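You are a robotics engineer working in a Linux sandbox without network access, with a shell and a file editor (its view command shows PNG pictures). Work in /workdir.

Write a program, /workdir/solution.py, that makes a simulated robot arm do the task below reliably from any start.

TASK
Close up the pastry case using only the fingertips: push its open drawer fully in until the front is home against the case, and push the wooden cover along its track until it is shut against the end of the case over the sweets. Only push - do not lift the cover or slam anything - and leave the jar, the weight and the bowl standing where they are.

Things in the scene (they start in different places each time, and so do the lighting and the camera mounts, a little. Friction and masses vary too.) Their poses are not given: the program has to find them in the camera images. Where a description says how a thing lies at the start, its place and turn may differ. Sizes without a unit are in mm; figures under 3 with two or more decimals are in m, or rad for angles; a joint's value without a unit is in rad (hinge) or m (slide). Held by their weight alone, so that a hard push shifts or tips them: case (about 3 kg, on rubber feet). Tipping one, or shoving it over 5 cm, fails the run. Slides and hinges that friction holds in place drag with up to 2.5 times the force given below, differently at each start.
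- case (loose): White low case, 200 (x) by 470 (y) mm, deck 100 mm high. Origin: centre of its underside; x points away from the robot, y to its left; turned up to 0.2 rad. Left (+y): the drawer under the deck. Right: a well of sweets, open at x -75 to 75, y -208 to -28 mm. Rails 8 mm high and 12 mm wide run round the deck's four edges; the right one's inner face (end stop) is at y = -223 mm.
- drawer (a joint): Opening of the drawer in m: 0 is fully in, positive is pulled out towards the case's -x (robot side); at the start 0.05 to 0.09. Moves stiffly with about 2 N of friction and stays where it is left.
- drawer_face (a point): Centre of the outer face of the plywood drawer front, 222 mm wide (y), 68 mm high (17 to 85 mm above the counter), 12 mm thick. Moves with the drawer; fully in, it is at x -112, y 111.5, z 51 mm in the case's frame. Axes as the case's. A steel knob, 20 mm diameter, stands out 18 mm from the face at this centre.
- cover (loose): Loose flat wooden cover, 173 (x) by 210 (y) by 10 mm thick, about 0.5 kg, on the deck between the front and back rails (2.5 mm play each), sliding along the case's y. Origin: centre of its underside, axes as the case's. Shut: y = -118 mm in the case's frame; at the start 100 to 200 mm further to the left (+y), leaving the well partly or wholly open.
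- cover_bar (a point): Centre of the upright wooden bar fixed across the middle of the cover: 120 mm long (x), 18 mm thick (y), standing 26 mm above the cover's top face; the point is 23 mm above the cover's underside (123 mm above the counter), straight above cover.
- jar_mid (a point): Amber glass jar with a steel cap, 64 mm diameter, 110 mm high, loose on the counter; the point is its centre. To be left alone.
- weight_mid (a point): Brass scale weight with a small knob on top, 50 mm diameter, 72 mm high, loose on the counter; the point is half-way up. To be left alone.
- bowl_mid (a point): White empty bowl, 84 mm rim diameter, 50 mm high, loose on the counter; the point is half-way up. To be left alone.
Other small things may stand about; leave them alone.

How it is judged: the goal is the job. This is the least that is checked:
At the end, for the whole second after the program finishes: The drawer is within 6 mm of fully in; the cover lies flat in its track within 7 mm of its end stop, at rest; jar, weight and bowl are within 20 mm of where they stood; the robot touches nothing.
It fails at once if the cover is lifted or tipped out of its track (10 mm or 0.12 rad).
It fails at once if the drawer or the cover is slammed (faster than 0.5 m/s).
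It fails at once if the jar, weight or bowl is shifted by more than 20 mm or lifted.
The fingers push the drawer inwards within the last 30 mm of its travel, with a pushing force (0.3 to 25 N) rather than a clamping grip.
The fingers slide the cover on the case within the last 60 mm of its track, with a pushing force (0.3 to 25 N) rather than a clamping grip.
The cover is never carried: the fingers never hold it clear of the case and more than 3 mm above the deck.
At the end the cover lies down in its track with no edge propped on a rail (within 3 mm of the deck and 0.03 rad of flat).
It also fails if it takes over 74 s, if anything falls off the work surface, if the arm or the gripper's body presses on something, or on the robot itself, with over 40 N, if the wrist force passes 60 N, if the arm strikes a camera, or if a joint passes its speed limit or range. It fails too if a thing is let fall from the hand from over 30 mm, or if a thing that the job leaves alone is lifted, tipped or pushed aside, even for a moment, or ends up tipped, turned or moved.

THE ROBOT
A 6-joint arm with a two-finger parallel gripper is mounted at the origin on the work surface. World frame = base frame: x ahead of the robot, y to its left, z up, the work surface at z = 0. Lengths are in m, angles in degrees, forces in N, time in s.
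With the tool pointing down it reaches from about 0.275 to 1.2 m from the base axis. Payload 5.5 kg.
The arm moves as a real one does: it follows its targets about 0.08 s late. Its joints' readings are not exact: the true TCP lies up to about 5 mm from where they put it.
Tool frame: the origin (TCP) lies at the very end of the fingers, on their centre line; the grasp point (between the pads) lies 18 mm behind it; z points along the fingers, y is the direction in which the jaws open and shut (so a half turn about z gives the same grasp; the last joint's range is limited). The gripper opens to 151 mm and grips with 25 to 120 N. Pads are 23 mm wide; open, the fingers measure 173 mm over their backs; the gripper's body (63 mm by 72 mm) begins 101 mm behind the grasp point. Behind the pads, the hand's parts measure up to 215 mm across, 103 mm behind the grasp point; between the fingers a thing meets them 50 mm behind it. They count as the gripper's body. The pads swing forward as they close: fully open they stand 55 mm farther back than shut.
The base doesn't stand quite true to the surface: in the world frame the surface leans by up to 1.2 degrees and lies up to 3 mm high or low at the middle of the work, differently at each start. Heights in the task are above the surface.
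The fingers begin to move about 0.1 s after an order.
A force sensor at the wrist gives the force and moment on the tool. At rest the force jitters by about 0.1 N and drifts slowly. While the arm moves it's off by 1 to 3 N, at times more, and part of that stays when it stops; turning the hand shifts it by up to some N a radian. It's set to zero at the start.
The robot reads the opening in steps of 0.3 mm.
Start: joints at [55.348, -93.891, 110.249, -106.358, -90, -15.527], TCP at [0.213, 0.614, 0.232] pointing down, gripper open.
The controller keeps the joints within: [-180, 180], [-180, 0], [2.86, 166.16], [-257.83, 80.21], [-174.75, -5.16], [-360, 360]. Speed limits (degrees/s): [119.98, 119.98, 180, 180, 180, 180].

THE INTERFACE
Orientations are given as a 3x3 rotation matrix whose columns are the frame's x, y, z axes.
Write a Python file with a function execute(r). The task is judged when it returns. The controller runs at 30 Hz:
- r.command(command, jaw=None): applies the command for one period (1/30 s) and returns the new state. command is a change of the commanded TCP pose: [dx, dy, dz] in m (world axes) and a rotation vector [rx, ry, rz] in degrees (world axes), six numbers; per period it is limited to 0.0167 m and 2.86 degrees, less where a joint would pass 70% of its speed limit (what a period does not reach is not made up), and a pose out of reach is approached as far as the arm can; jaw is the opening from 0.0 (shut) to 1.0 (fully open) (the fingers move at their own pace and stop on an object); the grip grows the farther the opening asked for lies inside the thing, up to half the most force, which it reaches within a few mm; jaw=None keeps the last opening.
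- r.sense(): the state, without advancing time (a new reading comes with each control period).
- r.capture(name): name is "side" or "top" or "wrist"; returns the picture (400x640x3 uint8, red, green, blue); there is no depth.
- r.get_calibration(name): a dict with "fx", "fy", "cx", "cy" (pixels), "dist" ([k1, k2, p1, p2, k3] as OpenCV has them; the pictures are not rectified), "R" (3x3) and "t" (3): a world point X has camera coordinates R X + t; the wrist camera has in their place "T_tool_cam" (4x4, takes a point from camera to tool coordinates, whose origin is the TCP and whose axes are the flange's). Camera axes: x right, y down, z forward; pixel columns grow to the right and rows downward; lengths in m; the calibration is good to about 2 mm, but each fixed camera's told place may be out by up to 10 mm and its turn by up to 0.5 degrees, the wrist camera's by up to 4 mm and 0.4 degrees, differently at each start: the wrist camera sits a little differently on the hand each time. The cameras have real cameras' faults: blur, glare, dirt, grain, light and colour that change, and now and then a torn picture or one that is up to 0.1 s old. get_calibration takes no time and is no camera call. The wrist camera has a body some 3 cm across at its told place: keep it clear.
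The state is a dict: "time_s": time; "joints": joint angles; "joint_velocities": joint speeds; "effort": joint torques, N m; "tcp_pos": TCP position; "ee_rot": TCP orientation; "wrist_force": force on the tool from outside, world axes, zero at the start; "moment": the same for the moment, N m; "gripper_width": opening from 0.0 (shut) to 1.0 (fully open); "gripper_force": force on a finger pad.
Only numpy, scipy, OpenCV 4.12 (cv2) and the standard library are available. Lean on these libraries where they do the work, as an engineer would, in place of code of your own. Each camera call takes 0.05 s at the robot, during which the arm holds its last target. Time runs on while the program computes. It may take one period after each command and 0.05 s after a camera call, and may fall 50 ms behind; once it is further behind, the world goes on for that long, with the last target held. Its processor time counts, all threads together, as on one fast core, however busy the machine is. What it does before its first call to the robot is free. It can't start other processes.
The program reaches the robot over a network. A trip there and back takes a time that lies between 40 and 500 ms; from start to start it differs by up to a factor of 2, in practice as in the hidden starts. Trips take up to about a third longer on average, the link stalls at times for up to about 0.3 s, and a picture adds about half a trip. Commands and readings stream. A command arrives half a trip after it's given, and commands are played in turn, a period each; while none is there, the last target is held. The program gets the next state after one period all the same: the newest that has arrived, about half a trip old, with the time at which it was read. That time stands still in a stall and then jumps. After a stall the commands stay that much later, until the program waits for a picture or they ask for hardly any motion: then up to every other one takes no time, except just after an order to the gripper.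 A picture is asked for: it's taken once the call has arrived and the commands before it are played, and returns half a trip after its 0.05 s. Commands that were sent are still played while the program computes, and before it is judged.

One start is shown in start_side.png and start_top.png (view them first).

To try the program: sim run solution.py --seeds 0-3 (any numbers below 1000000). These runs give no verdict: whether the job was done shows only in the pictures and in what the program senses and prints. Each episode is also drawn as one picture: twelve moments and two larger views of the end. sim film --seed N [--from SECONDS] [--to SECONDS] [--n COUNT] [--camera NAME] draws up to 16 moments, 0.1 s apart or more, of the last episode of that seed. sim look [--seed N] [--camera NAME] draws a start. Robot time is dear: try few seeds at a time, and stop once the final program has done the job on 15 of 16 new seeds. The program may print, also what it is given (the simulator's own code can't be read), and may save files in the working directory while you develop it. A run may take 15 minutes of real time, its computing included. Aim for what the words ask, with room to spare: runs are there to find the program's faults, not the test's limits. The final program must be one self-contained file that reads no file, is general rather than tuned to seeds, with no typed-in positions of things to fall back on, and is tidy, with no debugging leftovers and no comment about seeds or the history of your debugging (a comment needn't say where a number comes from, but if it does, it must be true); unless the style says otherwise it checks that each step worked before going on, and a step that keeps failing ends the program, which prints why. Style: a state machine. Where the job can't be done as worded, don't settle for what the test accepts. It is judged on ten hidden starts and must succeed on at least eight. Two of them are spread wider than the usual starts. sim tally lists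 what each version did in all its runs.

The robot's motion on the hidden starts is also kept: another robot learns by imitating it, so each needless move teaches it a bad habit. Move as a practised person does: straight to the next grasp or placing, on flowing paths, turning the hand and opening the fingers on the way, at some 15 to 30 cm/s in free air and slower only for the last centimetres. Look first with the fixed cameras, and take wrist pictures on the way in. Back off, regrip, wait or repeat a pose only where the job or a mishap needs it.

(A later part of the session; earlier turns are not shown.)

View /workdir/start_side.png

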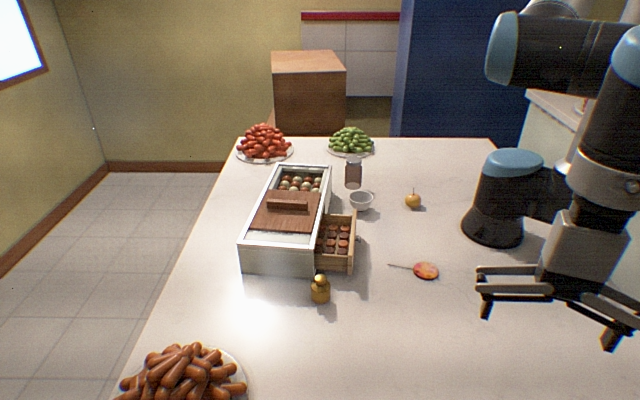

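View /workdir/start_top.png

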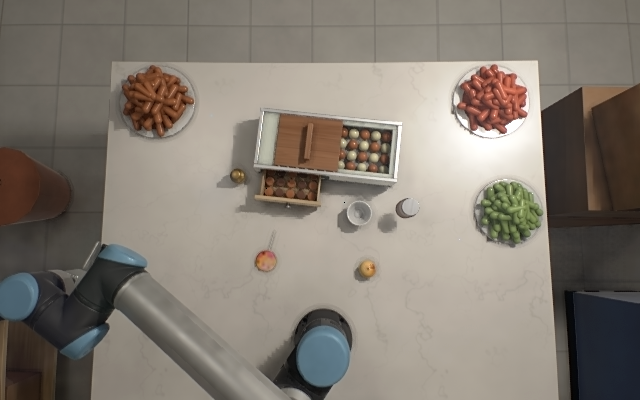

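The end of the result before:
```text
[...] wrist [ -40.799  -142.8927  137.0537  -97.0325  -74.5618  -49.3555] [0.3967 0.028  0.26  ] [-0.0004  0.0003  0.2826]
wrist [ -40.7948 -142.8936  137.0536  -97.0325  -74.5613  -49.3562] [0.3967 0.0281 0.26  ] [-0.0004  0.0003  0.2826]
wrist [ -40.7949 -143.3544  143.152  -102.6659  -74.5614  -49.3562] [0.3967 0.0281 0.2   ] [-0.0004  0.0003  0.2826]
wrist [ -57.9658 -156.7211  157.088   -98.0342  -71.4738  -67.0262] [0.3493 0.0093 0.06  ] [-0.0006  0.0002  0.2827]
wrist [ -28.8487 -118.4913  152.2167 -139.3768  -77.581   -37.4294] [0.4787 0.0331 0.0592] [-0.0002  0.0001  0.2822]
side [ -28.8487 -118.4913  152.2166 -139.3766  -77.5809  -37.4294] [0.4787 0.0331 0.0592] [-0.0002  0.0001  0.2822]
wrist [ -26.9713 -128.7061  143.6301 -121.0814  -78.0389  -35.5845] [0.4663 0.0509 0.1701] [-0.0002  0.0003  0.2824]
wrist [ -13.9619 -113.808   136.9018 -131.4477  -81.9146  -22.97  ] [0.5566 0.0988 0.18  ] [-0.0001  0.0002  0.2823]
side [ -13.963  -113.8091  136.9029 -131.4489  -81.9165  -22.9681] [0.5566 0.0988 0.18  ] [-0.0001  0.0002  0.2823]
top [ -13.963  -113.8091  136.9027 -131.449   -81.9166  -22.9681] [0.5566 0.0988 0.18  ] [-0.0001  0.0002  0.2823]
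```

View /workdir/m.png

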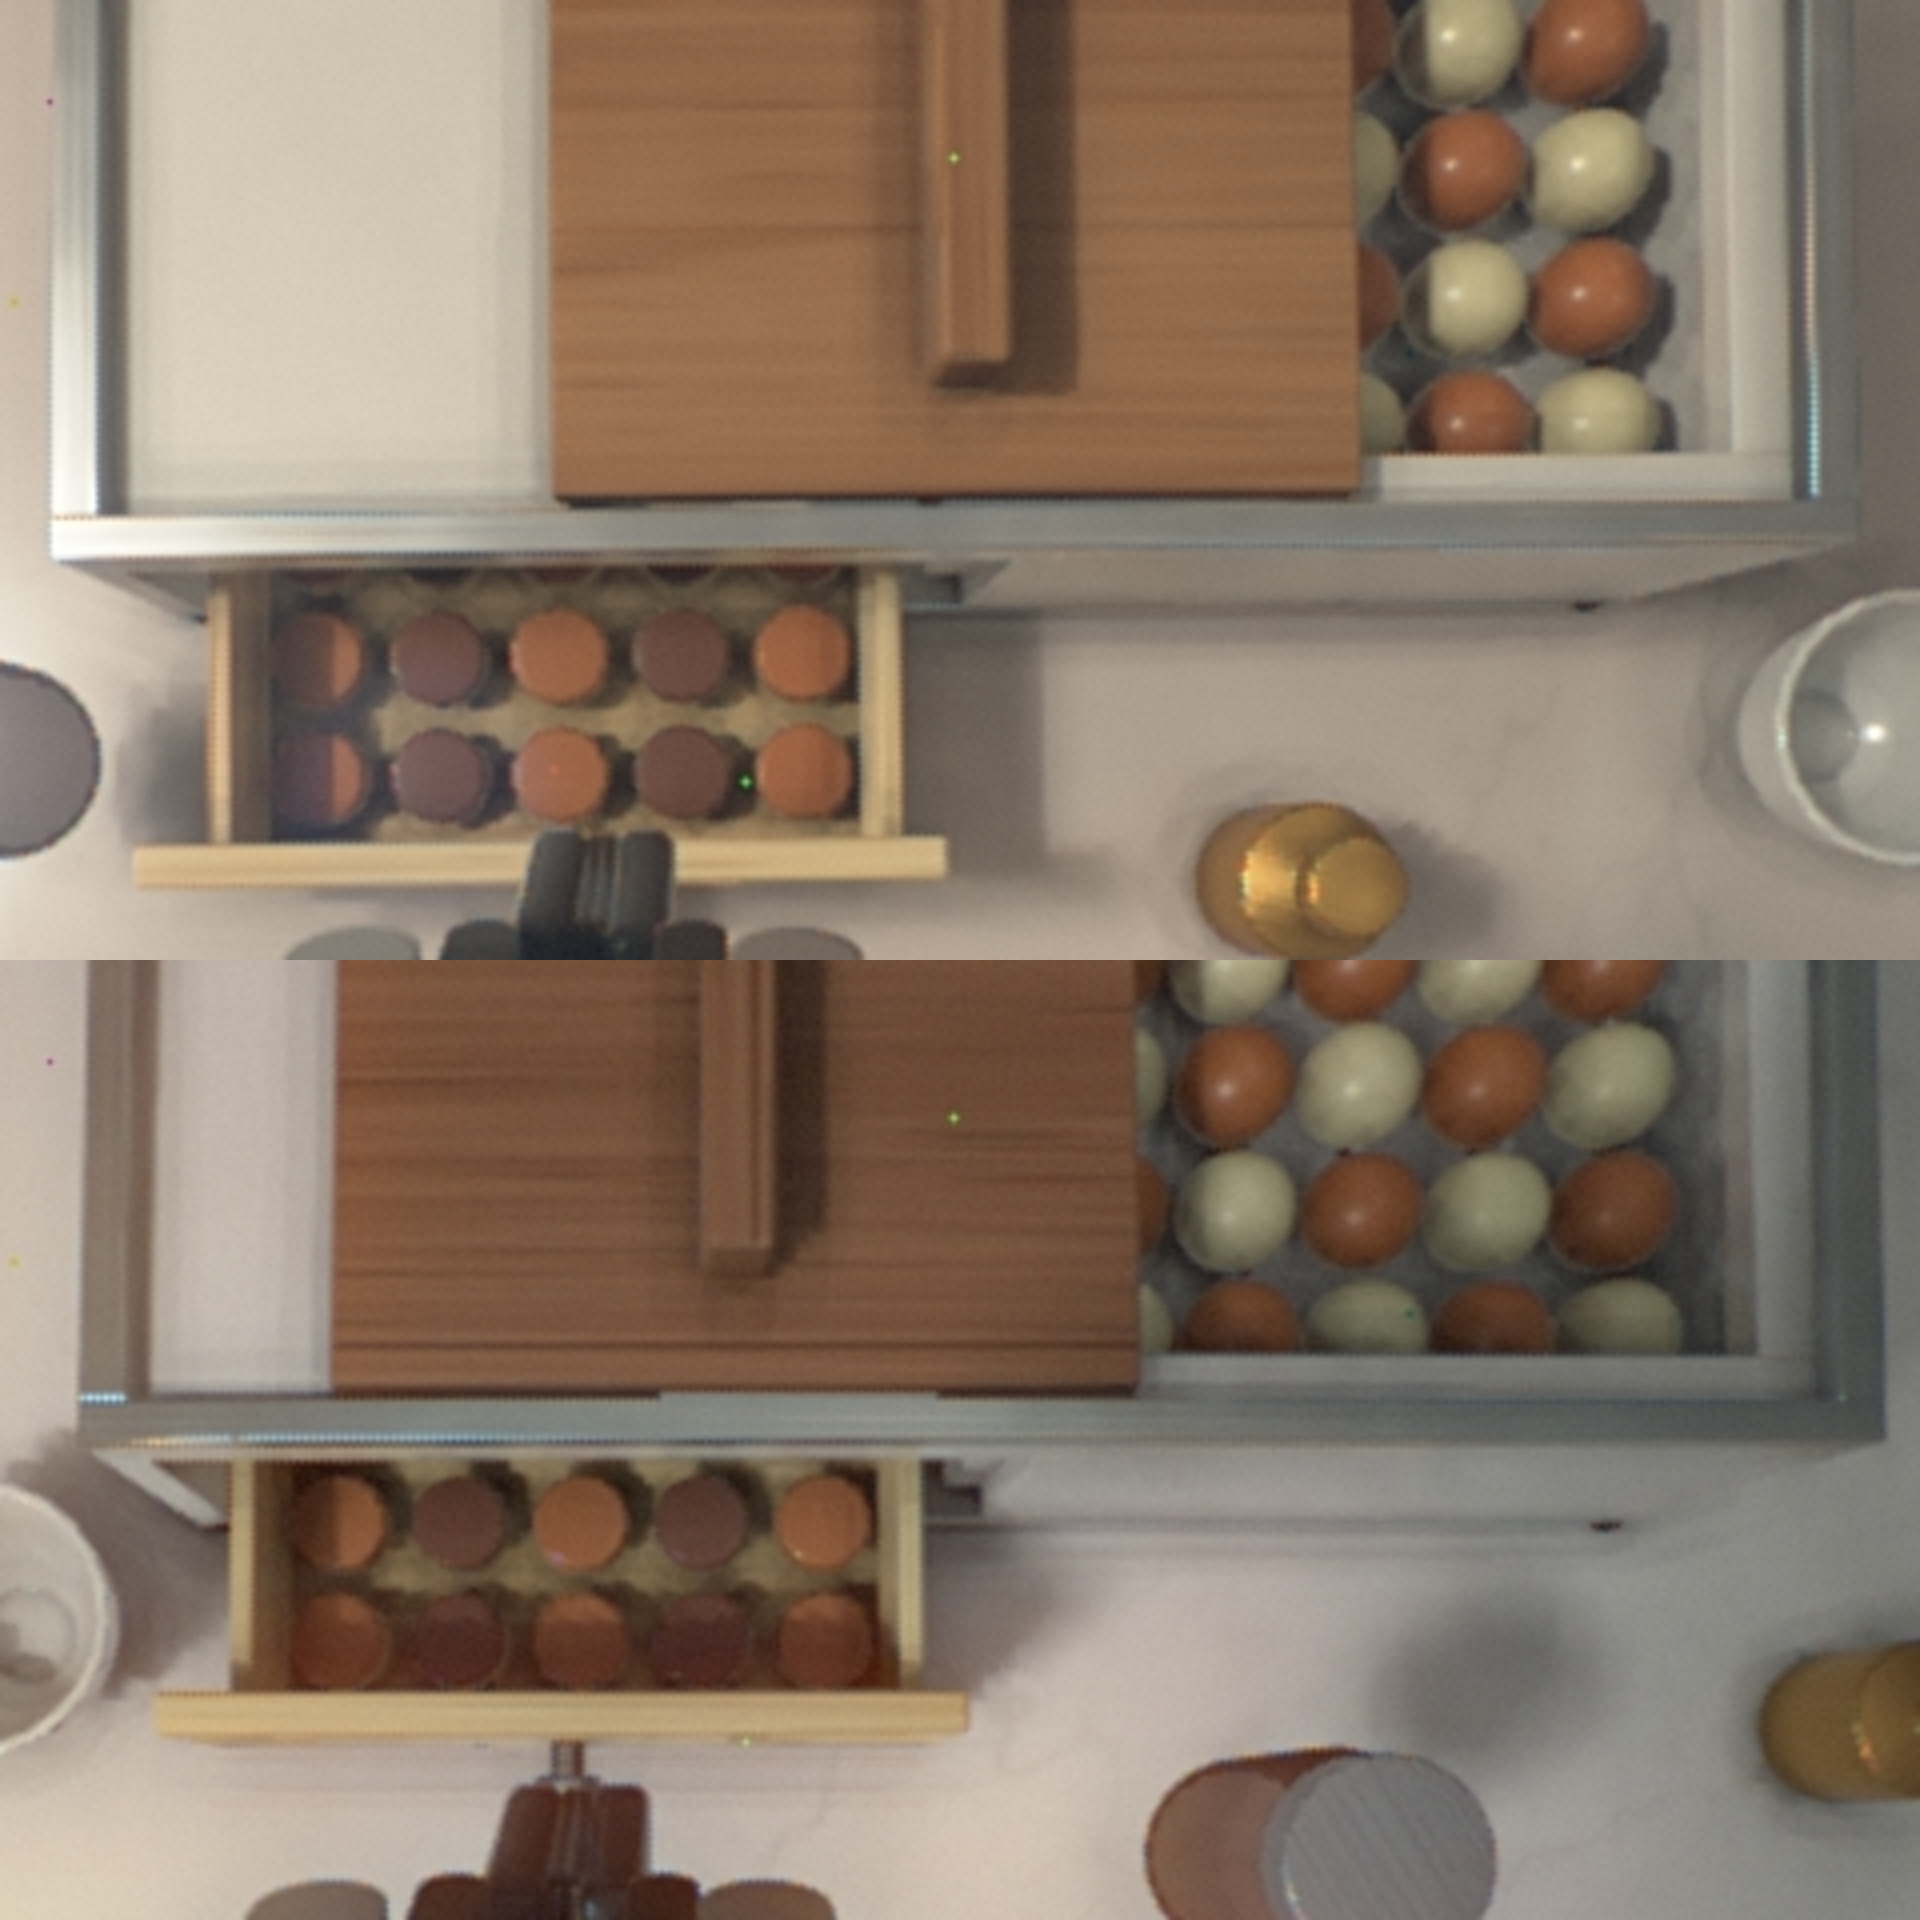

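```bash
cd /workdir; cat > solution.py <<'E'
"""Close the pastry case with the shut fingertips: drawer first, then the cover.

A fixed camera finds the case; a wrist picture on the way in refines an edge
model of it. Each push runs briskly to just short of the predicted stop and
creeps until the wrist force shows that the part is home.
"""
from collections import namedtuple
from dataclasses import dataclass, replace

import cv2
import numpy as np
from scipy.interpolate import BSpline
from scipy.ndimage import gaussian_filter1d
from scipy.optimize import least_squares
from scipy.spatial.transform import Rotation, Slerp

# The case, in its own frame (m).
DECK_Z, RAIL_Z, COVER_Z = 0.100, 0.108, 0.110
CASE_HALF_X, RAIL_INNER_Y = 0.100, 0.223
WELL_HALF_X, WELL_END_Y = 0.075, -0.208
COVER_HALF_X, COVER_HALF_Y, COVER_SHUT_Y = 0.0865, 0.105, -0.118
BAR_HALF_Y = 0.009
FACE_X, FACE_THICKNESS = -0.112, 0.012
FACE_Y, FACE_HALF_Y, FACE_LOW_Z, FACE_TOP_Z = 0.1115, 0.111, 0.017, 0.085
TRAY_HALF_Y = 0.098

# The hand (m).
TIP_HALF_X, TIP_HALF_Y = 0.0115, 0.011
WRIST_TO_TIP = 0.40
MIN_WRIST_RADIUS = 0.29
MAX_LEAN = np.radians(12)
HAND_OUTLINE = np.array([[x, side * y, z] for side in (-1, 1) for x, y, z in
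                         [(0.016, 0.018, 0.004), (0.032, 0.048, -0.065), (0.034, 0.055, -0.16)]])

# Where the fingertips work, in the case's frame (m).
DRAWER_PUSH_Y, DRAWER_PUSH_Z = 0.068, 0.058
COVER_PUSH_Z = 0.123
VIEW_X, VIEW_Z = -0.19, 0.25
CLEAR_Z = 0.175
RUN_UP = 0.014

# Motion (s, m, N).
DT = 1 / 30
FREE_SPEED, FREE_ACCEL, TURN_SPEED = 0.28, 0.6, np.radians(50)
TOUCH_SPEED, SLIDE_SPEED, SLIDE_ACCEL = 0.04, 0.10, 0.15
OVERRUN = 0.0015            # travel allowed during the delay in feeling a stop
STOP_RISE, BLOCKED_FORCE = 4.0, 12.0
HOME_TOLERANCE = 0.004
MAX_TRIES = 3
DEADLINE = 60.0


# ---------------------------------------------------------------- perception

@dataclass(frozen=True)
class Case:
    """Pose of the case in the world, and of its moving parts in the case's frame."""
    x: float
    y: float
    yaw: float
    cover_y: float
    drawer: float
    z: float = 0.0
    roll: float = 0.0
    pitch: float = 0.0
    cover_x: float = 0.0
    cover_yaw: float = 0.0

    @property
    def rotation(self):
        return Rotation.from_euler("xyz", [self.roll, self.pitch, self.yaw])

    @property
    def origin(self):
        return np.array([self.x, self.y, self.z])

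    @property
    def cover_gap(self):
        return self.cover_y - COVER_SHUT_Y

    def world(self, points):
        return np.asarray(points, float) @ self.rotation.as_matrix().T + self.origin

    def local(self, points):
        return (np.asarray(points, float) - self.origin) @ self.rotation.as_matrix()

    def shifted(self, dx, dy):
        x, y, z = self.world([dx, dy, 0.0])
        return replace(self, x=x, y=y, z=z)


class View:
    """A picture with its camera's pose, as log brightness and log warmth (red over blue)."""

    def __init__(self, picture, calibration, state):
        c = calibration
        self.focal = np.array([c["fx"], c["fy"]])
        self.centre = np.array([c["cx"], c["cy"]])
        self.dist = np.asarray(c["dist"], float)
        self.usable = np.zeros(picture.shape[:2], np.float32)
        self.usable[2:-2, 2:-2] = 1
        if "T_tool_cam" in c:
            mount, hand = np.asarray(c["T_tool_cam"]), np.asarray(state["ee_rot"])
            self.rotation = (hand @ mount[:3, :3]).T
            self.eye = state["tcp_pos"] + hand @ mount[:3, 3]
            outline = self.project(HAND_OUTLINE @ hand.T + state["tcp_pos"])
            cv2.fillConvexPoly(self.usable, cv2.convexHull(outline.astype(np.int32)), 0)
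        else:
            self.rotation = np.asarray(c["R"])
            self.eye = -self.rotation.T @ np.asarray(c["t"])
        rgb = cv2.GaussianBlur(picture.astype(np.float32), (0, 0), 0.7) + 20
        self.bright = np.log(rgb.mean(axis=2))
        self.warm = np.log(rgb[..., 0] / rgb[..., 2])

    def project(self, points):
        cam = (points - self.eye) @ self.rotation.T
        ray = np.clip(cam[..., :2] / cam[..., 2:], -1.2, 1.2)
        r2 = (ray ** 2).sum(axis=-1, keepdims=True)
        k1, k2, p1, p2, k3 = self.dist
        tangential = 2 * ray * (ray @ [p2, p1])[..., None] + r2 * [p2, p1]
        ray = ray * (1 + r2 * (k1 + r2 * (k2 + r2 * k3))) + tangential
        return (ray * self.focal + self.centre).astype(np.float32)

    @staticmethod
    def sample(channel, pixels):
        flat = pixels.reshape(-1, pixels.shape[-2], 2)
        return cv2.remap(channel, flat, None, cv2.INTER_LINEAR).reshape(pixels.shape[:-1])

    def pixel_size(self, case):
        return np.linalg.norm(case.world([0, 0, DECK_Z]) - self.eye) / self.focal[0]


# A level edge on `part`, at coordinate `at` of `axis` (0: x, 1: y), running over `span` along
# the other axis. The cue ("warm" or "bright") rises towards +axis if `sign` is 1, else falls.
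Edge = namedtuple("Edge", "part axis at span z cue sign")


def model_edges(case, view):
    """The edges that the camera can see, cut into short pieces."""
    eye = case.local(view.eye)
    edges = []
    for side in (-1, 1):
        # The cover's outline is its lower edge on a side that faces the camera.
        for axis, half, other in ((0, COVER_HALF_X, COVER_HALF_Y), (1, COVER_HALF_Y, COVER_HALF_X)):
            facing = side * (eye[axis] - (0, case.cover_y)[axis]) > half
            edges.append(Edge("cover", axis, side * half, (0.006 - other, other - 0.006),
                              DECK_Z if facing else COVER_Z, "warm", -side))
        edges.append(Edge("case", 1, FACE_Y + side * FACE_HALF_Y,
                          (FACE_X - case.drawer + 0.003, FACE_X - case.drawer + 0.009),
                          FACE_TOP_Z, "warm", -side))
        edges.append(Edge("case", 1, FACE_Y + side * TRAY_HALF_Y,
                          (-CASE_HALF_X - case.drawer + 0.005, -CASE_HALF_X - 0.012), 0.078, "warm", -side))
        edges.append(Edge("case", 0, side * WELL_HALF_X,
                          (WELL_END_Y + 0.01, min(case.cover_y - COVER_HALF_Y, -0.028) - 0.01),
                          DECK_Z, "bright", side))
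    face_span = (FACE_Y - FACE_HALF_Y + 0.005, FACE_Y + FACE_HALF_Y - 0.005)
    tray_span = (FACE_Y - 0.085, FACE_Y + 0.085)
    rail_span = (-0.075, 0.075)
    facing = eye[0] < FACE_X - case.drawer
    edges.append(Edge("drawer", 0, FACE_X, face_span, FACE_LOW_Z if facing else FACE_TOP_Z, "warm", 1))
    if case.drawer > 0.02:
        edges.append(Edge("drawer", 0, FACE_X + FACE_THICKNESS, tray_span, FACE_TOP_Z, "bright", -1))
        edges.append(Edge("case", 0, -CASE_HALF_X, tray_span,
                          0.09 if eye[0] < -CASE_HALF_X else RAIL_Z, "warm", -1))
    if case.cover_gap > 0.03:
        edges.append(Edge("case", 1, WELL_END_Y, (-0.07, 0.07), DECK_Z, "bright", -1))
        edges.append(Edge("case", 1, -RAIL_INNER_Y, rail_span, DECK_Z, "bright", 1))
    edges.append(Edge("case", 1, RAIL_INNER_Y, rail_span, DECK_Z, "bright", -1))

    pieces = []
    for edge in edges:
        length = edge.span[1] - edge.span[0]
        if length > 0.005:
            cuts = np.linspace(*edge.span, int(np.ceil(length / 0.03)) + 1)
            pieces += [edge._replace(span=span) for span in zip(cuts, cuts[1:])]
    return pieces


class EdgeModel:
    """The edge pieces as arrays, to be placed for a pose and measured in a view."""

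    def __init__(self, case, view):
        self.view = view
        part, axis, at, span, z, cue, sign = map(np.array, zip(*model_edges(case, view)))
        self.part, self.axis, self.cue, self.sign = part, axis, cue, sign
        self.length = span[:, 1] - span[:, 0]
        self.across, self.along = np.eye(3)[axis], np.eye(3)[1 - axis]
        self.middle = self.across * at[:, None] + self.along * span.mean(axis=1)[:, None]
        self.middle[:, 2] = z

    def place(self, case):
        """World middle points, and directions along and across the pieces."""
        middle, along, across = self.middle.copy(), self.along.copy(), self.across.copy()
        cover = self.part == "cover"
        turn = Rotation.from_rotvec([0, 0, case.cover_yaw]).as_matrix().T
        middle[cover] = middle[cover] @ turn + [case.cover_x, case.cover_y, 0]
        along[cover], across[cover] = along[cover] @ turn, across[cover] @ turn
        middle[self.part == "drawer", 0] -= case.drawer
        to_world = case.rotation.as_matrix().T
        return middle @ to_world + case.origin, along @ to_world, across @ to_world

    def contrast(self, case, reach):
        """Offsets across the pieces, each piece's contrast per pixel there, and where it is in sight."""
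        view = self.view
        step = view.pixel_size(case) / 3
        count = int(reach / step) + 3
        offsets = np.arange(-count, count + 1) * step
        middle, along, across = self.place(case)
        spread = self.length[:, None] * np.linspace(-0.5, 0.5, 12)
        points = (middle[:, None, None] + spread[:, :, None, None] * along[:, None, None]
                  + offsets[:, None] * across[:, None, None])
        pixels = view.project(points)
        seen = view.sample(view.usable, pixels).min(axis=1) > 0.99
        profile = np.where((self.cue == "warm")[:, None], view.sample(view.warm, pixels).mean(axis=1),
                           view.sample(view.bright, pixels).mean(axis=1))
        slope = 3 * gaussian_filter1d(profile, 1.2, axis=1, order=1, mode="nearest")
        seen = cv2.erode(seen.astype(np.uint8), np.ones((1, 9), np.uint8)) > 0
        return offsets, slope * self.sign[:, None] * seen, seen


def best_shift(case, view, parts, axis, reach):
    """The shift along an axis of the case that best lays the edges of `parts` on the picture."""
    model = EdgeModel(case, view)
    offsets, contrast, _ = model.contrast(case, reach)
    chosen = np.isin(model.part, parts) & (model.axis == axis)
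    votes = np.tanh(contrast[chosen] / 0.06).sum(axis=0)
    return offsets[gaussian_filter1d(votes, 2.0).argmax()] if votes.any() else 0.0


def fit_edges(case, view, reach, parts=("case", "cover", "drawer")):
    """One round of edge search and robust fit: the new pose, and each part's share of matched pieces."""
    model = EdgeModel(case, view)
    offsets, contrast, seen = model.contrast(case, reach)
    peak = (contrast * np.exp(-0.5 * (offsets / reach) ** 2))[:, 1:-1].argmax(axis=1) + 1
    before, top, after = (contrast[np.arange(len(peak)), peak + k] for k in (-1, 0, 1))
    visible = seen[:, len(offsets) // 2] & np.isin(model.part, parts)
    found = visible & (top > 0.012) & (np.minimum(before, after) > 0)
    vertex = np.clip(0.5 * (after - before) / np.maximum(2 * top - before - after, 1e-6), -1, 1)
    middle, _, across = model.place(case)
    rays = middle + across * (offsets[peak] + vertex * (offsets[1] - offsets[0]))[:, None] - view.eye
    noise = 0.6 * view.pixel_size(case)

    def misses(pose):
        middle, along, _ = model.place(pose)
        normal = np.cross(rays, along)
        return ((middle - view.eye) * normal).sum(axis=1) / np.linalg.norm(normal, axis=1) / noise

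    def residuals(values):
        pose = Case(*values)
        miss = misses(pose)[found]
        robust = np.sign(miss) * np.sqrt(np.log1p(miss ** 2))
        priors = [pose.z / 0.008, pose.roll / 0.008, pose.pitch / 0.008,
                  pose.cover_x / 0.001, pose.cover_yaw / 0.005]
        return np.r_[robust, priors, (values - start) / 0.05]

    start = np.array(list(vars(case).values()))
    case = Case(*least_squares(residuals, start, x_scale=0.01, ftol=1e-4, max_nfev=12).x)
    matched = found & (np.abs(misses(case)) < 2.5)
    shares = {part: matched[model.part == part].sum() / max(visible[model.part == part].sum(), 3)
              for part in parts}
    return case, shares


def settle_fit(case, view):
    """Finish a fit that is already close; None if the picture does not bear it out."""
    pixel = view.pixel_size(case)
    for reach in (2 * pixel + 0.004, 3 * pixel, 2 * pixel):
        case, shares = fit_edges(case, view, reach)
    good = shares["cover"] > 0.55 and shares["case"] > 0.4 and shares["drawer"] > 0.35
    plausible = abs(case.z) < 0.03 and -0.006 < case.drawer < 0.12 and -0.008 < case.cover_gap < 0.24
    return case if good and plausible else None


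def align_parts(case, view, cover_reach, drawer_reach):
    """With the cover on its place in the picture, slide the case under it, then the drawer."""
    dy = best_shift(case, view, ["case"], 1, cover_reach)
    case = replace(case.shifted(0, dy), cover_y=case.cover_y - dy)
    return replace(case, drawer=case.drawer - best_shift(case, view, ["drawer"], 0, drawer_reach))


def cover_candidates(view, count=4):
    """Likeliest (x, y, yaw) of the cover: a warm rectangle between pale rails, the drawer before it."""
    step = 0.006
    xs, ys = np.arange(0.15, 1.15, step), np.arange(-0.7, 0.7, step)
    grid = np.stack(np.broadcast_arrays(xs[:, None], ys, COVER_Z), axis=-1)
    warmth = view.sample(view.warm, view.project(grid))
    wood = np.clip((warmth - np.median(warmth)) / 0.3, 0, 1)
    size = wood.shape[::-1]
    yaws = np.arange(-0.36, 0.361, 0.04)
    scores = []
    for yaw in yaws:
        turn = cv2.getRotationMatrix2D((size[0] / 2, size[1] / 2), np.degrees(yaw), 1)
        turned = cv2.warpAffine(wood, turn, size, flags=cv2.INTER_LINEAR | cv2.WARP_INVERSE_MAP)

        def mean(x0, x1, y0, y1):
            box = cv2.blur(turned, (round((y1 - y0) / step), round((x1 - x0) / step)))
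            return np.roll(box, (-round((x0 + x1) / 2 / step), -round((y0 + y1) / 2 / step)), (0, 1))

        corners = [mean(x, x + 0.03, y, y + 0.03) for x in (-0.08, 0.05) for y in (-0.1, 0.07)]
        inside = np.minimum.reduce(corners + [mean(-0.08, 0.08, -0.1, 0.1)])
        around = mean(-0.08, 0.08, 0.11, 0.14) + 0.5 * (
            mean(-0.08, 0.08, -0.14, -0.11) + mean(0.09, 0.106, -0.2, 0.15) + mean(-0.106, -0.09, -0.2, 0.15))
        score = inside * (1 + 0.5 * mean(-0.16, -0.125, 0.02, 0.14)) - around
        scores.append(cv2.warpAffine(score, turn, size))
    best, best_yaw = np.max(scores, axis=0), np.argmax(scores, axis=0)
    for _ in range(count):
        row, column = np.unravel_index(best.argmax(), best.shape)
        yield xs[row], ys[column], yaws[best_yaw[row, column]]
        cv2.circle(best, (int(column), int(row)), round(0.1 / step), -9, -1)


def find_case(view):
    """Search a fixed camera's picture for the case; None if it is not found."""
    for x, y, yaw in cover_candidates(view):
        # The parts start from the middle of their stated ranges.
        case = Case(x, y, yaw, cover_y=COVER_SHUT_Y + 0.15, drawer=0.07)
        case = case.shifted(0, -case.cover_y)
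        for reach in (0.015, 0.008):
            case, _ = fit_edges(case, view, reach, parts=("cover",))
        case = settle_fit(align_parts(case, view, 0.07, 0.035), view)
        if case is not None:
            return case
    return None


def refine_case(case, view, drawer_reach):
    """Correct an earlier estimate with a wrist picture; None if they do not agree."""
    case = case.shifted(0, best_shift(case, view, ["cover"], 1, 0.035))
    case = case.shifted(best_shift(case, view, ["cover", "case"], 0, 0.035), 0)
    return settle_fit(align_parts(case, view, 0.012, drawer_reach), view)


# -------------------------------------------------------------------- motion

class Arm:
    """Streams TCP targets to the robot, with the fingers shut."""

    def __init__(self, robot):
        self.robot = robot
        self.state = robot.sense()
        self.position = np.array(self.state["tcp_pos"], float)
        self.rotation = Rotation.from_matrix(self.state["ee_rot"])

    def step(self, position, rotation=None):
        rotation = self.rotation if rotation is None else rotation
        turn = (rotation * self.rotation.inv()).as_rotvec(degrees=True)
        self.state = self.robot.command(np.r_[position - self.position, turn], jaw=0.0)
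        self.position, self.rotation = np.array(position), rotation

    def look(self, camera):
        picture = self.robot.capture(camera)
        self.state = self.robot.sense()
        return View(picture, self.robot.get_calibration(camera), self.state)

    def settle(self):
        """Let the arm catch up with its target, so that even a slightly old picture is true."""
        for _ in range(5):
            self.step(self.position)

    def glide(self, points, rotation=None, end_speed=0.0):
        """Follow a smooth curve that rounds off the corners of `points` and ends on the last."""
        points = np.vstack([self.position, points])
        degree = min(2, len(points) - 1)
        knots = np.r_[[0] * degree, np.linspace(0, 1, len(points) - degree + 1), [1] * degree]
        path = BSpline(knots, points, degree)(np.linspace(0, 1, 300))
        chords = np.diff(path, axis=0)
        ds = np.maximum(np.linalg.norm(chords, axis=1), 1e-9)
        distance = np.r_[0, np.cumsum(ds)]
        rotation = self.rotation if rotation is None else rotation
        angle = (rotation * self.rotation.inv()).magnitude()

        # The fastest speeds that respect the limits in bends, in turning and in acceleration.
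        bend = np.linalg.norm(np.diff(chords / ds[:, None], axis=0), axis=1) / ds[1:]
        top_speed = min(FREE_SPEED, TURN_SPEED * distance[-1] / max(angle, 1e-6))
        speed = np.r_[0, np.minimum(top_speed, np.sqrt(FREE_ACCEL / (bend + 1e-6))), end_speed]
        gaps = np.abs(distance[:, None] - distance)
        speed = np.sqrt((speed ** 2 + 2 * FREE_ACCEL * gaps).min(axis=1))
        times = np.r_[0, np.cumsum(2 * ds / (speed[:-1] + speed[1:]))]

        turning = Slerp([0, 1], Rotation.concatenate([self.rotation, rotation]))
        for t in np.linspace(0, times[-1], max(2, int(np.ceil(times[-1] / DT))) + 1)[1:]:
            s = np.interp(t, times, distance)
            self.step(np.array([np.interp(s, distance, c) for c in path.T]), turning(s / distance[-1]))

    def push(self, direction, travel):
        """Push on from RUN_UP before a part that has `travel` to go. True if it stops where it should.

        Readings arrive late, so the hand slows down by prediction and creeps the last millimetres.
        Feeling the first touch ties the prediction to the arm's own readings and shortens the creep.
        """
        start = self.position.copy()
        home, doubt = RUN_UP + travel, 0.007
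        sent, speed = 0.0, TOUCH_SPEED
        free, sliding, touch, last_reached = [], [], None, -np.inf
        delay, sent_log = 0.5, [0.0]
        while True:
            reached = (self.state["tcp_pos"] - start) @ direction
            force = -self.state["wrist_force"] @ direction
            if reached < RUN_UP - 0.008 or not free:
                free.append(force)
            load = force - np.median(free[-6:])

            if touch is None and reached > RUN_UP - 0.01 and self.state["gripper_force"] > 0.3:
                touch = reached - min(reached - last_reached, 0.002) / 2
                if abs(touch - RUN_UP) < 0.01:
                    home, doubt = touch + travel, 0.003
            last_reached = reached
            if 0.002 < reached < home - doubt:
                delay += 0.2 * ((len(sent_log) - np.searchsorted(sent_log, reached)) * DT - delay)

            near_home = reached > home - 0.009
            drag = np.median(sliding[-20:]) if sliding else 0.0
            if load > BLOCKED_FORCE or (near_home and len(sliding) > 3 and load > drag + STOP_RISE):
                print("DBG stop", dict(touch=touch, travel=travel, home=home, reached=reached, sent=sent, delay=delay, drag=drag, load=load))
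                return abs(reached - home) < doubt + HOME_TOLERANCE
            if reached > RUN_UP + 0.002:
                sliding.append(load)
            limit = home + 0.012
            if reached > limit - 0.001:
                return False

            creep = np.clip(OVERRUN / delay, 0.0025, 0.008)
            braking = np.sqrt(creep ** 2 + 2 * SLIDE_ACCEL * max(home - doubt - sent - speed * DT, 0))
            cruise = TOUCH_SPEED if sent < RUN_UP + 0.006 else SLIDE_SPEED
            speed = min(speed + 2 * SLIDE_ACCEL * DT, cruise, braking)
            sent = min(sent + speed * DT, limit)
            sent_log.append(sent)
            self.step(start + direction * sent)


def lean_at(position):
    """How far the hand leans so that the fingertips lead; less where the arm is folded tight."""
    return np.clip((np.hypot(*position[:2]) - MIN_WRIST_RADIUS) / WRIST_TO_TIP, 0, MAX_LEAN)


def hand_rotation(case, lean):
    """Fingers down, jaws along the case's y, the wrist camera on the far side."""
    return case.rotation * Rotation.from_euler("xy", [np.pi, -lean])


# ------------------------------------------------------------- state machine

class Failure(Exception):
    """A step kept failing."""


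class CloseCase:
    """Each state is a method that does its step, checks it and returns the next state."""

    def __init__(self, robot):
        self.arm = Arm(robot)
        self.case = None
        self.setbacks = {}

    def run(self):
        state = self.survey
        while state is not None:
            if self.arm.state["time_s"] > DEADLINE:
                raise Failure("out of time")
            state = state()

    def setback(self, reason):
        """Count a failed try; returns how often this one has happened."""
        self.setbacks[reason] = self.setbacks.get(reason, 0) + 1
        if self.setbacks[reason] >= MAX_TRIES:
            raise Failure(f"{reason} ({MAX_TRIES} tries)")
        print(f"Trying again: {reason}")
        return self.setbacks[reason]

    def survey(self):
        for camera in ("top", "side"):
            self.case = find_case(self.arm.look(camera))
            if self.case is not None:
                return self.approach
        self.setback("the fixed cameras do not show the case")
        return self.survey

    def approach(self):
        above = self.case.world([VIEW_X, DRAWER_PUSH_Y, VIEW_Z])
        self.arm.glide([above], hand_rotation(self.case, lean_at(above)))
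        self.arm.settle()
        return self.inspect

    def inspect(self):
        """Measure the case with the wrist camera and choose what is left to do."""
        case = refine_case(self.case, self.arm.look("wrist"), drawer_reach=0.02)
        if case is None:
            self.setback("the wrist picture does not match the case")
            return self.inspect
        self.case = case
        print("DBG", self.arm.state["time_s"], {k: round(v * 1000, 1) for k, v in vars(case).items()})
        if case.drawer > HOME_TOLERANCE:
            return self.push_drawer
        if case.cover_gap > HOME_TOLERANCE:
            return self.push_cover
        print("The drawer is in and the cover is shut.")
        return None

    def push_drawer(self):
        case, arm = self.case, self.arm
        x = FACE_X - case.drawer - TIP_HALF_X - RUN_UP
        path = case.world([[x - 0.012, DRAWER_PUSH_Y, 0.13], [x - 0.012, DRAWER_PUSH_Y, DRAWER_PUSH_Z],
                           [x, DRAWER_PUSH_Y, DRAWER_PUSH_Z]])
        arm.glide(path, hand_rotation(case, lean_at(path[1])), end_speed=TOUCH_SPEED)
        home = arm.push(case.rotation.apply([1, 0, 0]), case.drawer)
        self.case = replace(case, drawer=0.0)
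        if not home:
            self.withdraw()
            self.setback("the drawer did not stop where it should")
            return self.inspect
        return self.push_cover if case.cover_gap > HOME_TOLERANCE else self.finish

    def push_cover(self):
        case, arm = self.case, self.arm
        x, y = case.cover_x, case.cover_y + BAR_HALF_Y + TIP_HALF_Y + RUN_UP
        path = case.world([[x, y + 0.012, CLEAR_Z], [x, y + 0.012, COVER_PUSH_Z], [x, y, COVER_PUSH_Z]])
        arm.glide(self.way_out() + list(path), end_speed=TOUCH_SPEED)
        home = arm.push(case.rotation.apply([0, -1, 0]), case.cover_gap)
        self.case = replace(case, cover_y=COVER_SHUT_Y)
        if not home:
            self.withdraw()
            self.setback("the cover did not stop where it should")
            return self.inspect
        return self.finish

    def finish(self):
        self.withdraw()
        return self.inspect

    def way_out(self):
        """Points that take the fingertips off what they pushed and up clear of the case."""
        x, y, z = self.case.local(self.arm.position)
        if z > CLEAR_Z:
            return []
        x, y = (x - 0.015, y) if z < DECK_Z else (x, y + 0.012)
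        return list(self.case.world([[x, y, z], [x, y, CLEAR_Z]]))

    def withdraw(self):
        """Rise to where the wrist camera sees both the drawer and the cover."""
        self.arm.glide(self.way_out() + [self.case.world([-0.11, -0.02, VIEW_Z])])
        self.arm.settle()


def execute(r):
    try:
        CloseCase(r).run()
    except Failure as failure:
        print(f"Stopped: {failure}")
E
cat > tv.py <<'E'
import pickle,glob,cv2,numpy as np,time,sys
import solution as S
def draw(v,case,im,k=2):
    im=cv2.resize(im[...,::-1],None,fx=k,fy=k,interpolation=cv2.INTER_CUBIC)
    if case is None: return im
    m=S.EdgeModel(case,v); mid,al,_=m.place(case)
    for a,b,l in zip(mid,al,m.length):
        p=(v.project(np.array([a-b*l*.3,a+b*l*.3]))+.5)*k-.5
        cv2.line(im,*[tuple(map(int,q*16)) for q in p],(0,255,0),1,cv2.LINE_AA,4)
    im[cv2.resize(v.usable,None,fx=k,fy=k)<.5,2]//=2
    return im
def fmt(c): return None if c is None else ' '.join('%s=%.1f'%(k,v*1000) for k,v in vars(c).items())
def resid(v,case):
    m=S.EdgeModel(case,v); off,c,seen=m.contrast(case,3*v.pixel_size(case)); R={}
    for i,e in enumerate(S.model_edges(case,v)):
        if seen[i].all(): R.setdefault((e.part,e.axis,round(e.at,4)),[]).append((off[c[i].argmax()]*1000,c[i].max()))
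    print('     ',' | '.join('%s%d %g: %.1f c%.2f'%(k[0][:2],k[1],k[2]*1000,*np.median(x,0)) for k,x in R.items()))
    print('     ',S.fit_edges(case,v,2*v.pixel_size(case))[1])
if __name__=='__main__':
    o=[]
    for f in sorted(glob.glob('d/e_*')):
        D=pickle.load(open(f,'rb')); V=[(S.View(im,c,s),im) for n,im,c,s in D['views']]
        for i in (1,0):
            t=time.time(); c0=S.find_case(V[i][0]); print(i,fmt(c0),time.time()-t)
            if c0: resid(V[i][0],c0)
            o.append(draw(V[i][0],c0,V[i][1],3)[150:950,500:1780])
        for i in (2,3,4,8,9):
            t=time.time(); c=S.refine_case(c0 if i<8 else S.replace(c0,drawer=0),V[i][0],.02); print(i,fmt(c),time.time()-t)
            if c: resid(V[i][0],c)
            if i in(2,9): o.append(draw(V[i][0],c,V[i][1]))
    cv2.imwrite('m.png',cv2.resize(np.vstack([np.hstack(o[i:i+2]) for i in range(0,8,2)]),None,fx=.75,fy=.75,interpolation=cv2.INTER_AREA))
E
python3 tv.py
```

View /workdir/m.png

```text
1 x=622.8 y=107.0 yaw=-163.3 cover_y=-19.7 drawer=71.9 z=2.2 roll=2.2 pitch=-0.6 cover_x=0.6 cover_yaw=-0.5 1.0156874656677246
      co0 -86.5: 0.0 c0.20 | co1 -105: 6.7 c0.04 | ca1 0.5: 8.6 c0.00 | ca1 13.5: 2.4 c0.04 | ca0 -75: 0.0 c0.11 | co0 86.5: 0.0 c0.14 | co1 105: 0.0 c0.16 | ca1 222.5: 7.6 c0.02 | ca1 209.5: 9.1 c0.05 | ca0 75: -4.8 c0.22 | dr0 -112: 0.0 c0.08 | dr0 -100: 0.0 c0.34 | ca0 -100: 0.0 c0.22 | ca1 -208: 8.6 c0.08 | ca1 -223: -1.9 c0.10 | ca1 223: 0.0 c0.01
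      {'case': np.float64(0.7878787878787878), 'cover': np.float64(0.9615384615384616), 'drawer': np.float64(1.0)}
0 x=617.7 y=74.8 yaw=-162.9 cover_y=2.0 drawer=73.1 z=7.8 roll=1.6 pitch=4.7 cover_x=0.3 cover_yaw=-0.4 0.5132567882537842
      co0 -86.5: 0.0 c0.15 | co1 -105: -2.8 c0.08 | ca1 0.5: -2.2 c0.03 | ca1 13.5: 8.3 c0.22 | ca0 -75: 1.1 c0.40 | co0 86.5: 0.0 c0.12 | co1 105: 1.1 c0.14 | ca1 222.5: 10.0 c0.03 | ca1 209.5: -7.2 c0.12 | ca0 75: -2.2 c0.29 | dr0 -112: -1.1 c0.05 | dr0 -100: 1.1 c0.37 | ca0 -100: 0.0 c0.14 | ca1 -208: 6.7 c0.40 | ca1 -223: -1.1 c0.15 | ca1 223: 0.0 c0.16
      {'case': np.float64(0.7272727272727273), 'cover': np.float64(0.9615384615384616), 'drawer': np.float64(1.0)}
2 None 0.5462779998779297
3 None 0.6909286975860596
4 None 0.6665678024291992
8 x=606.5 y=66.5 yaw=-165.6 cover_y=5.4 drawer=-0.9 z=-2.4 roll=0.9 pitch=-1.5 cover_x=0.6 cover_yaw=0.8 0.5480613708496094
      co0 -86.5: 0.0 c0.16 | co1 -105: 0.0 c0.09 | ca1 0.5: 0.0 c0.00 | ca0 -75: -0.3 c0.27 | co1 105: 0.0 c0.12 | ca1 222.5: 3.3 c0.02 | dr0 -112: 0.0 c0.06 | ca1 223: 0.0 c0.15
      {'case': np.float64(0.7142857142857143), 'cover': np.float64(1.0), 'drawer': np.float64(0.6666666666666666)}
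9 None 0.4550793170928955
1 x=613.2 y=-41.7 yaw=180.2 cover_y=68.2 drawer=64.7 z=-11.2 roll=13.4 pitch=-1.1 cover_x=0.7 cover_yaw=1.2 1.120588779449463
      co0 -86.5: 0.0 c0.14 | co1 -105: 2.6 c0.06 | ca1 0.5: 10.5 c0.01 | ca1 13.5: 9.4 c0.03 | ca0 -75: 1.0 c0.25 | co0 86.5: 0.0 c0.10 | co1 105: -2.1 c0.15 | ca1 222.5: 10.5 c0.03 | ca1 209.5: 5.2 c0.09 | ca0 75: -1.0 c0.27 | dr0 -112: -0.5 c0.07 | dr0 -100: 0.0 c0.31 | ca0 -100: -2.1 c0.11 | ca1 -208: 9.4 c0.06 | ca1 -223: -3.1 c0.08 | ca1 223: -1.0 c0.16
      {'case': np.float64(0.9230769230769231), 'cover': np.float64(1.0), 'drawer': np.float64(0.8571428571428571)}
0 x=605.5 y=-10.3 yaw=183.4 cover_y=63.6 drawer=62.1 z=-21.0 roll=2.4 pitch=7.6 cover_x=0.9 cover_yaw=-0.4 0.5259068012237549
      co0 -86.5: 1.1 c0.11 | co1 -105: -6.7 c0.07 | ca1 0.5: -2.2 c0.05 | ca1 13.5: 6.7 c0.20 | ca0 -75: 2.2 c0.27 | co0 86.5: 0.0 c0.12 | co1 105: 0.0 c0.13 | ca1 222.5: 1.1 c0.04 | ca1 209.5: -10.1 c0.26 | ca0 75: -1.1 c0.26 | dr0 -112: -1.1 c0.05 | dr0 -100: 1.1 c0.40 | ca0 -100: -1.1 c0.14 | ca1 -208: 0.0 c0.34 | ca1 -223: 1.1 c0.13 | ca1 223: -1.1 c0.10
      {'case': np.float64(0.8918918918918919), 'cover': np.float64(0.9230769230769231), 'drawer': np.float64(1.0)}
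2 x=611.1 y=-26.1 yaw=190.3 cover_y=65.5 drawer=63.8 z=-16.2 roll=7.1 pitch=4.6 cover_x=1.3 cover_yaw=-1.0 0.35848450660705566
      co0 -86.5: 0.0 c0.14 | co1 -105: -2.0 c0.10 | ca1 0.5: -0.4 c0.11 | ca1 13.5: 0.0 c0.04 | ca0 -75: 0.0 c0.24 | co1 105: 0.4 c0.14 | ca1 222.5: 4.0 c0.06 | ca1 209.5: -1.0 c0.07 | dr0 -112: -0.8 c0.07 | dr0 -100: 0.0 c0.30 | ca0 -100: -0.2 c0.10 | ca1 -208: 1.2 c0.08 | ca1 -223: -0.4 c0.02 | ca1 223: 0.0 c0.14
      {'case': np.float64(0.9615384615384616), 'cover': np.float64(0.8461538461538461), 'drawer': np.float64(1.0)}
3 x=611.1 y=-24.6 yaw=191.0 cover_y=65.6 drawer=64.2 z=-17.1 roll=4.7 pitch=4.3 cover_x=0.7 cover_yaw=-2.0 1.1867961883544922
      co0 -86.5: 0.0 c0.19 | co1 -105: -2.8 c0.10 | ca1 0.5: 0.0 c0.08 | ca1 13.5: 0.0 c0.09 | ca0 -75: 0.0 c0.24 | co1 105: 0.4 c0.16 | ca1 222.5: 4.0 c0.05 | ca1 209.5: -2.6 c0.06 | dr0 -112: -0.4 c0.07 | dr0 -100: 0.2 c0.32 | ca0 -100: 2.0 c0.10 | ca1 -208: 0.8 c0.08 | ca1 -223: -0.8 c0.02 | ca1 223: 0.0 c0.16
      {'case': np.float64(0.8461538461538461), 'cover': np.float64(0.7857142857142857), 'drawer': np.float64(1.0)}
4 x=612.0 y=-24.2 yaw=191.8 cover_y=66.8 drawer=64.6 z=-18.2 roll=11.2 pitch=5.3 cover_x=2.2 cover_yaw=-0.2 0.553868293762207
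      co0 -86.5: 0.0 c0.17 | co1 -105: -2.5 c0.05 | ca1 0.5: 0.0 c0.11 | ca1 13.5: -3.2 c0.05 | ca0 -75: 0.0 c0.20 | co1 105: 0.2 c0.16 | ca1 222.5: 3.6 c0.05 | ca1 209.5: -1.4 c0.08 | dr0 -112: -0.4 c0.06 | dr0 -100: 0.2 c0.29 | ca0 -100: -0.9 c0.11 | ca1 -208: 0.7 c0.06 | ca1 223: 0.2 c0.15
      {'case': np.float64(0.9523809523809523), 'cover': np.float64(0.8181818181818182), 'drawer': np.float64(1.0)}
8 x=614.1 y=-27.3 yaw=175.0 cover_y=67.0 drawer=2.8 z=-6.2 roll=-1.7 pitch=2.6 cover_x=0.3 cover_yaw=-0.3 0.6316385269165039
      co0 -86.5: 0.0 c0.11 | co1 -105: 0.0 c0.09 | ca1 0.5: 1.5 c0.10 | ca0 -75: 0.0 c0.27 | co1 105: 0.0 c0.16 | ca1 222.5: 3.0 c0.02 | ca1 223: 0.0 c0.12
      {'case': np.float64(0.9), 'cover': np.float64(0.8666666666666667), 'drawer': np.float64(0.3333333333333333)}
9 None 0.39927172660827637
```

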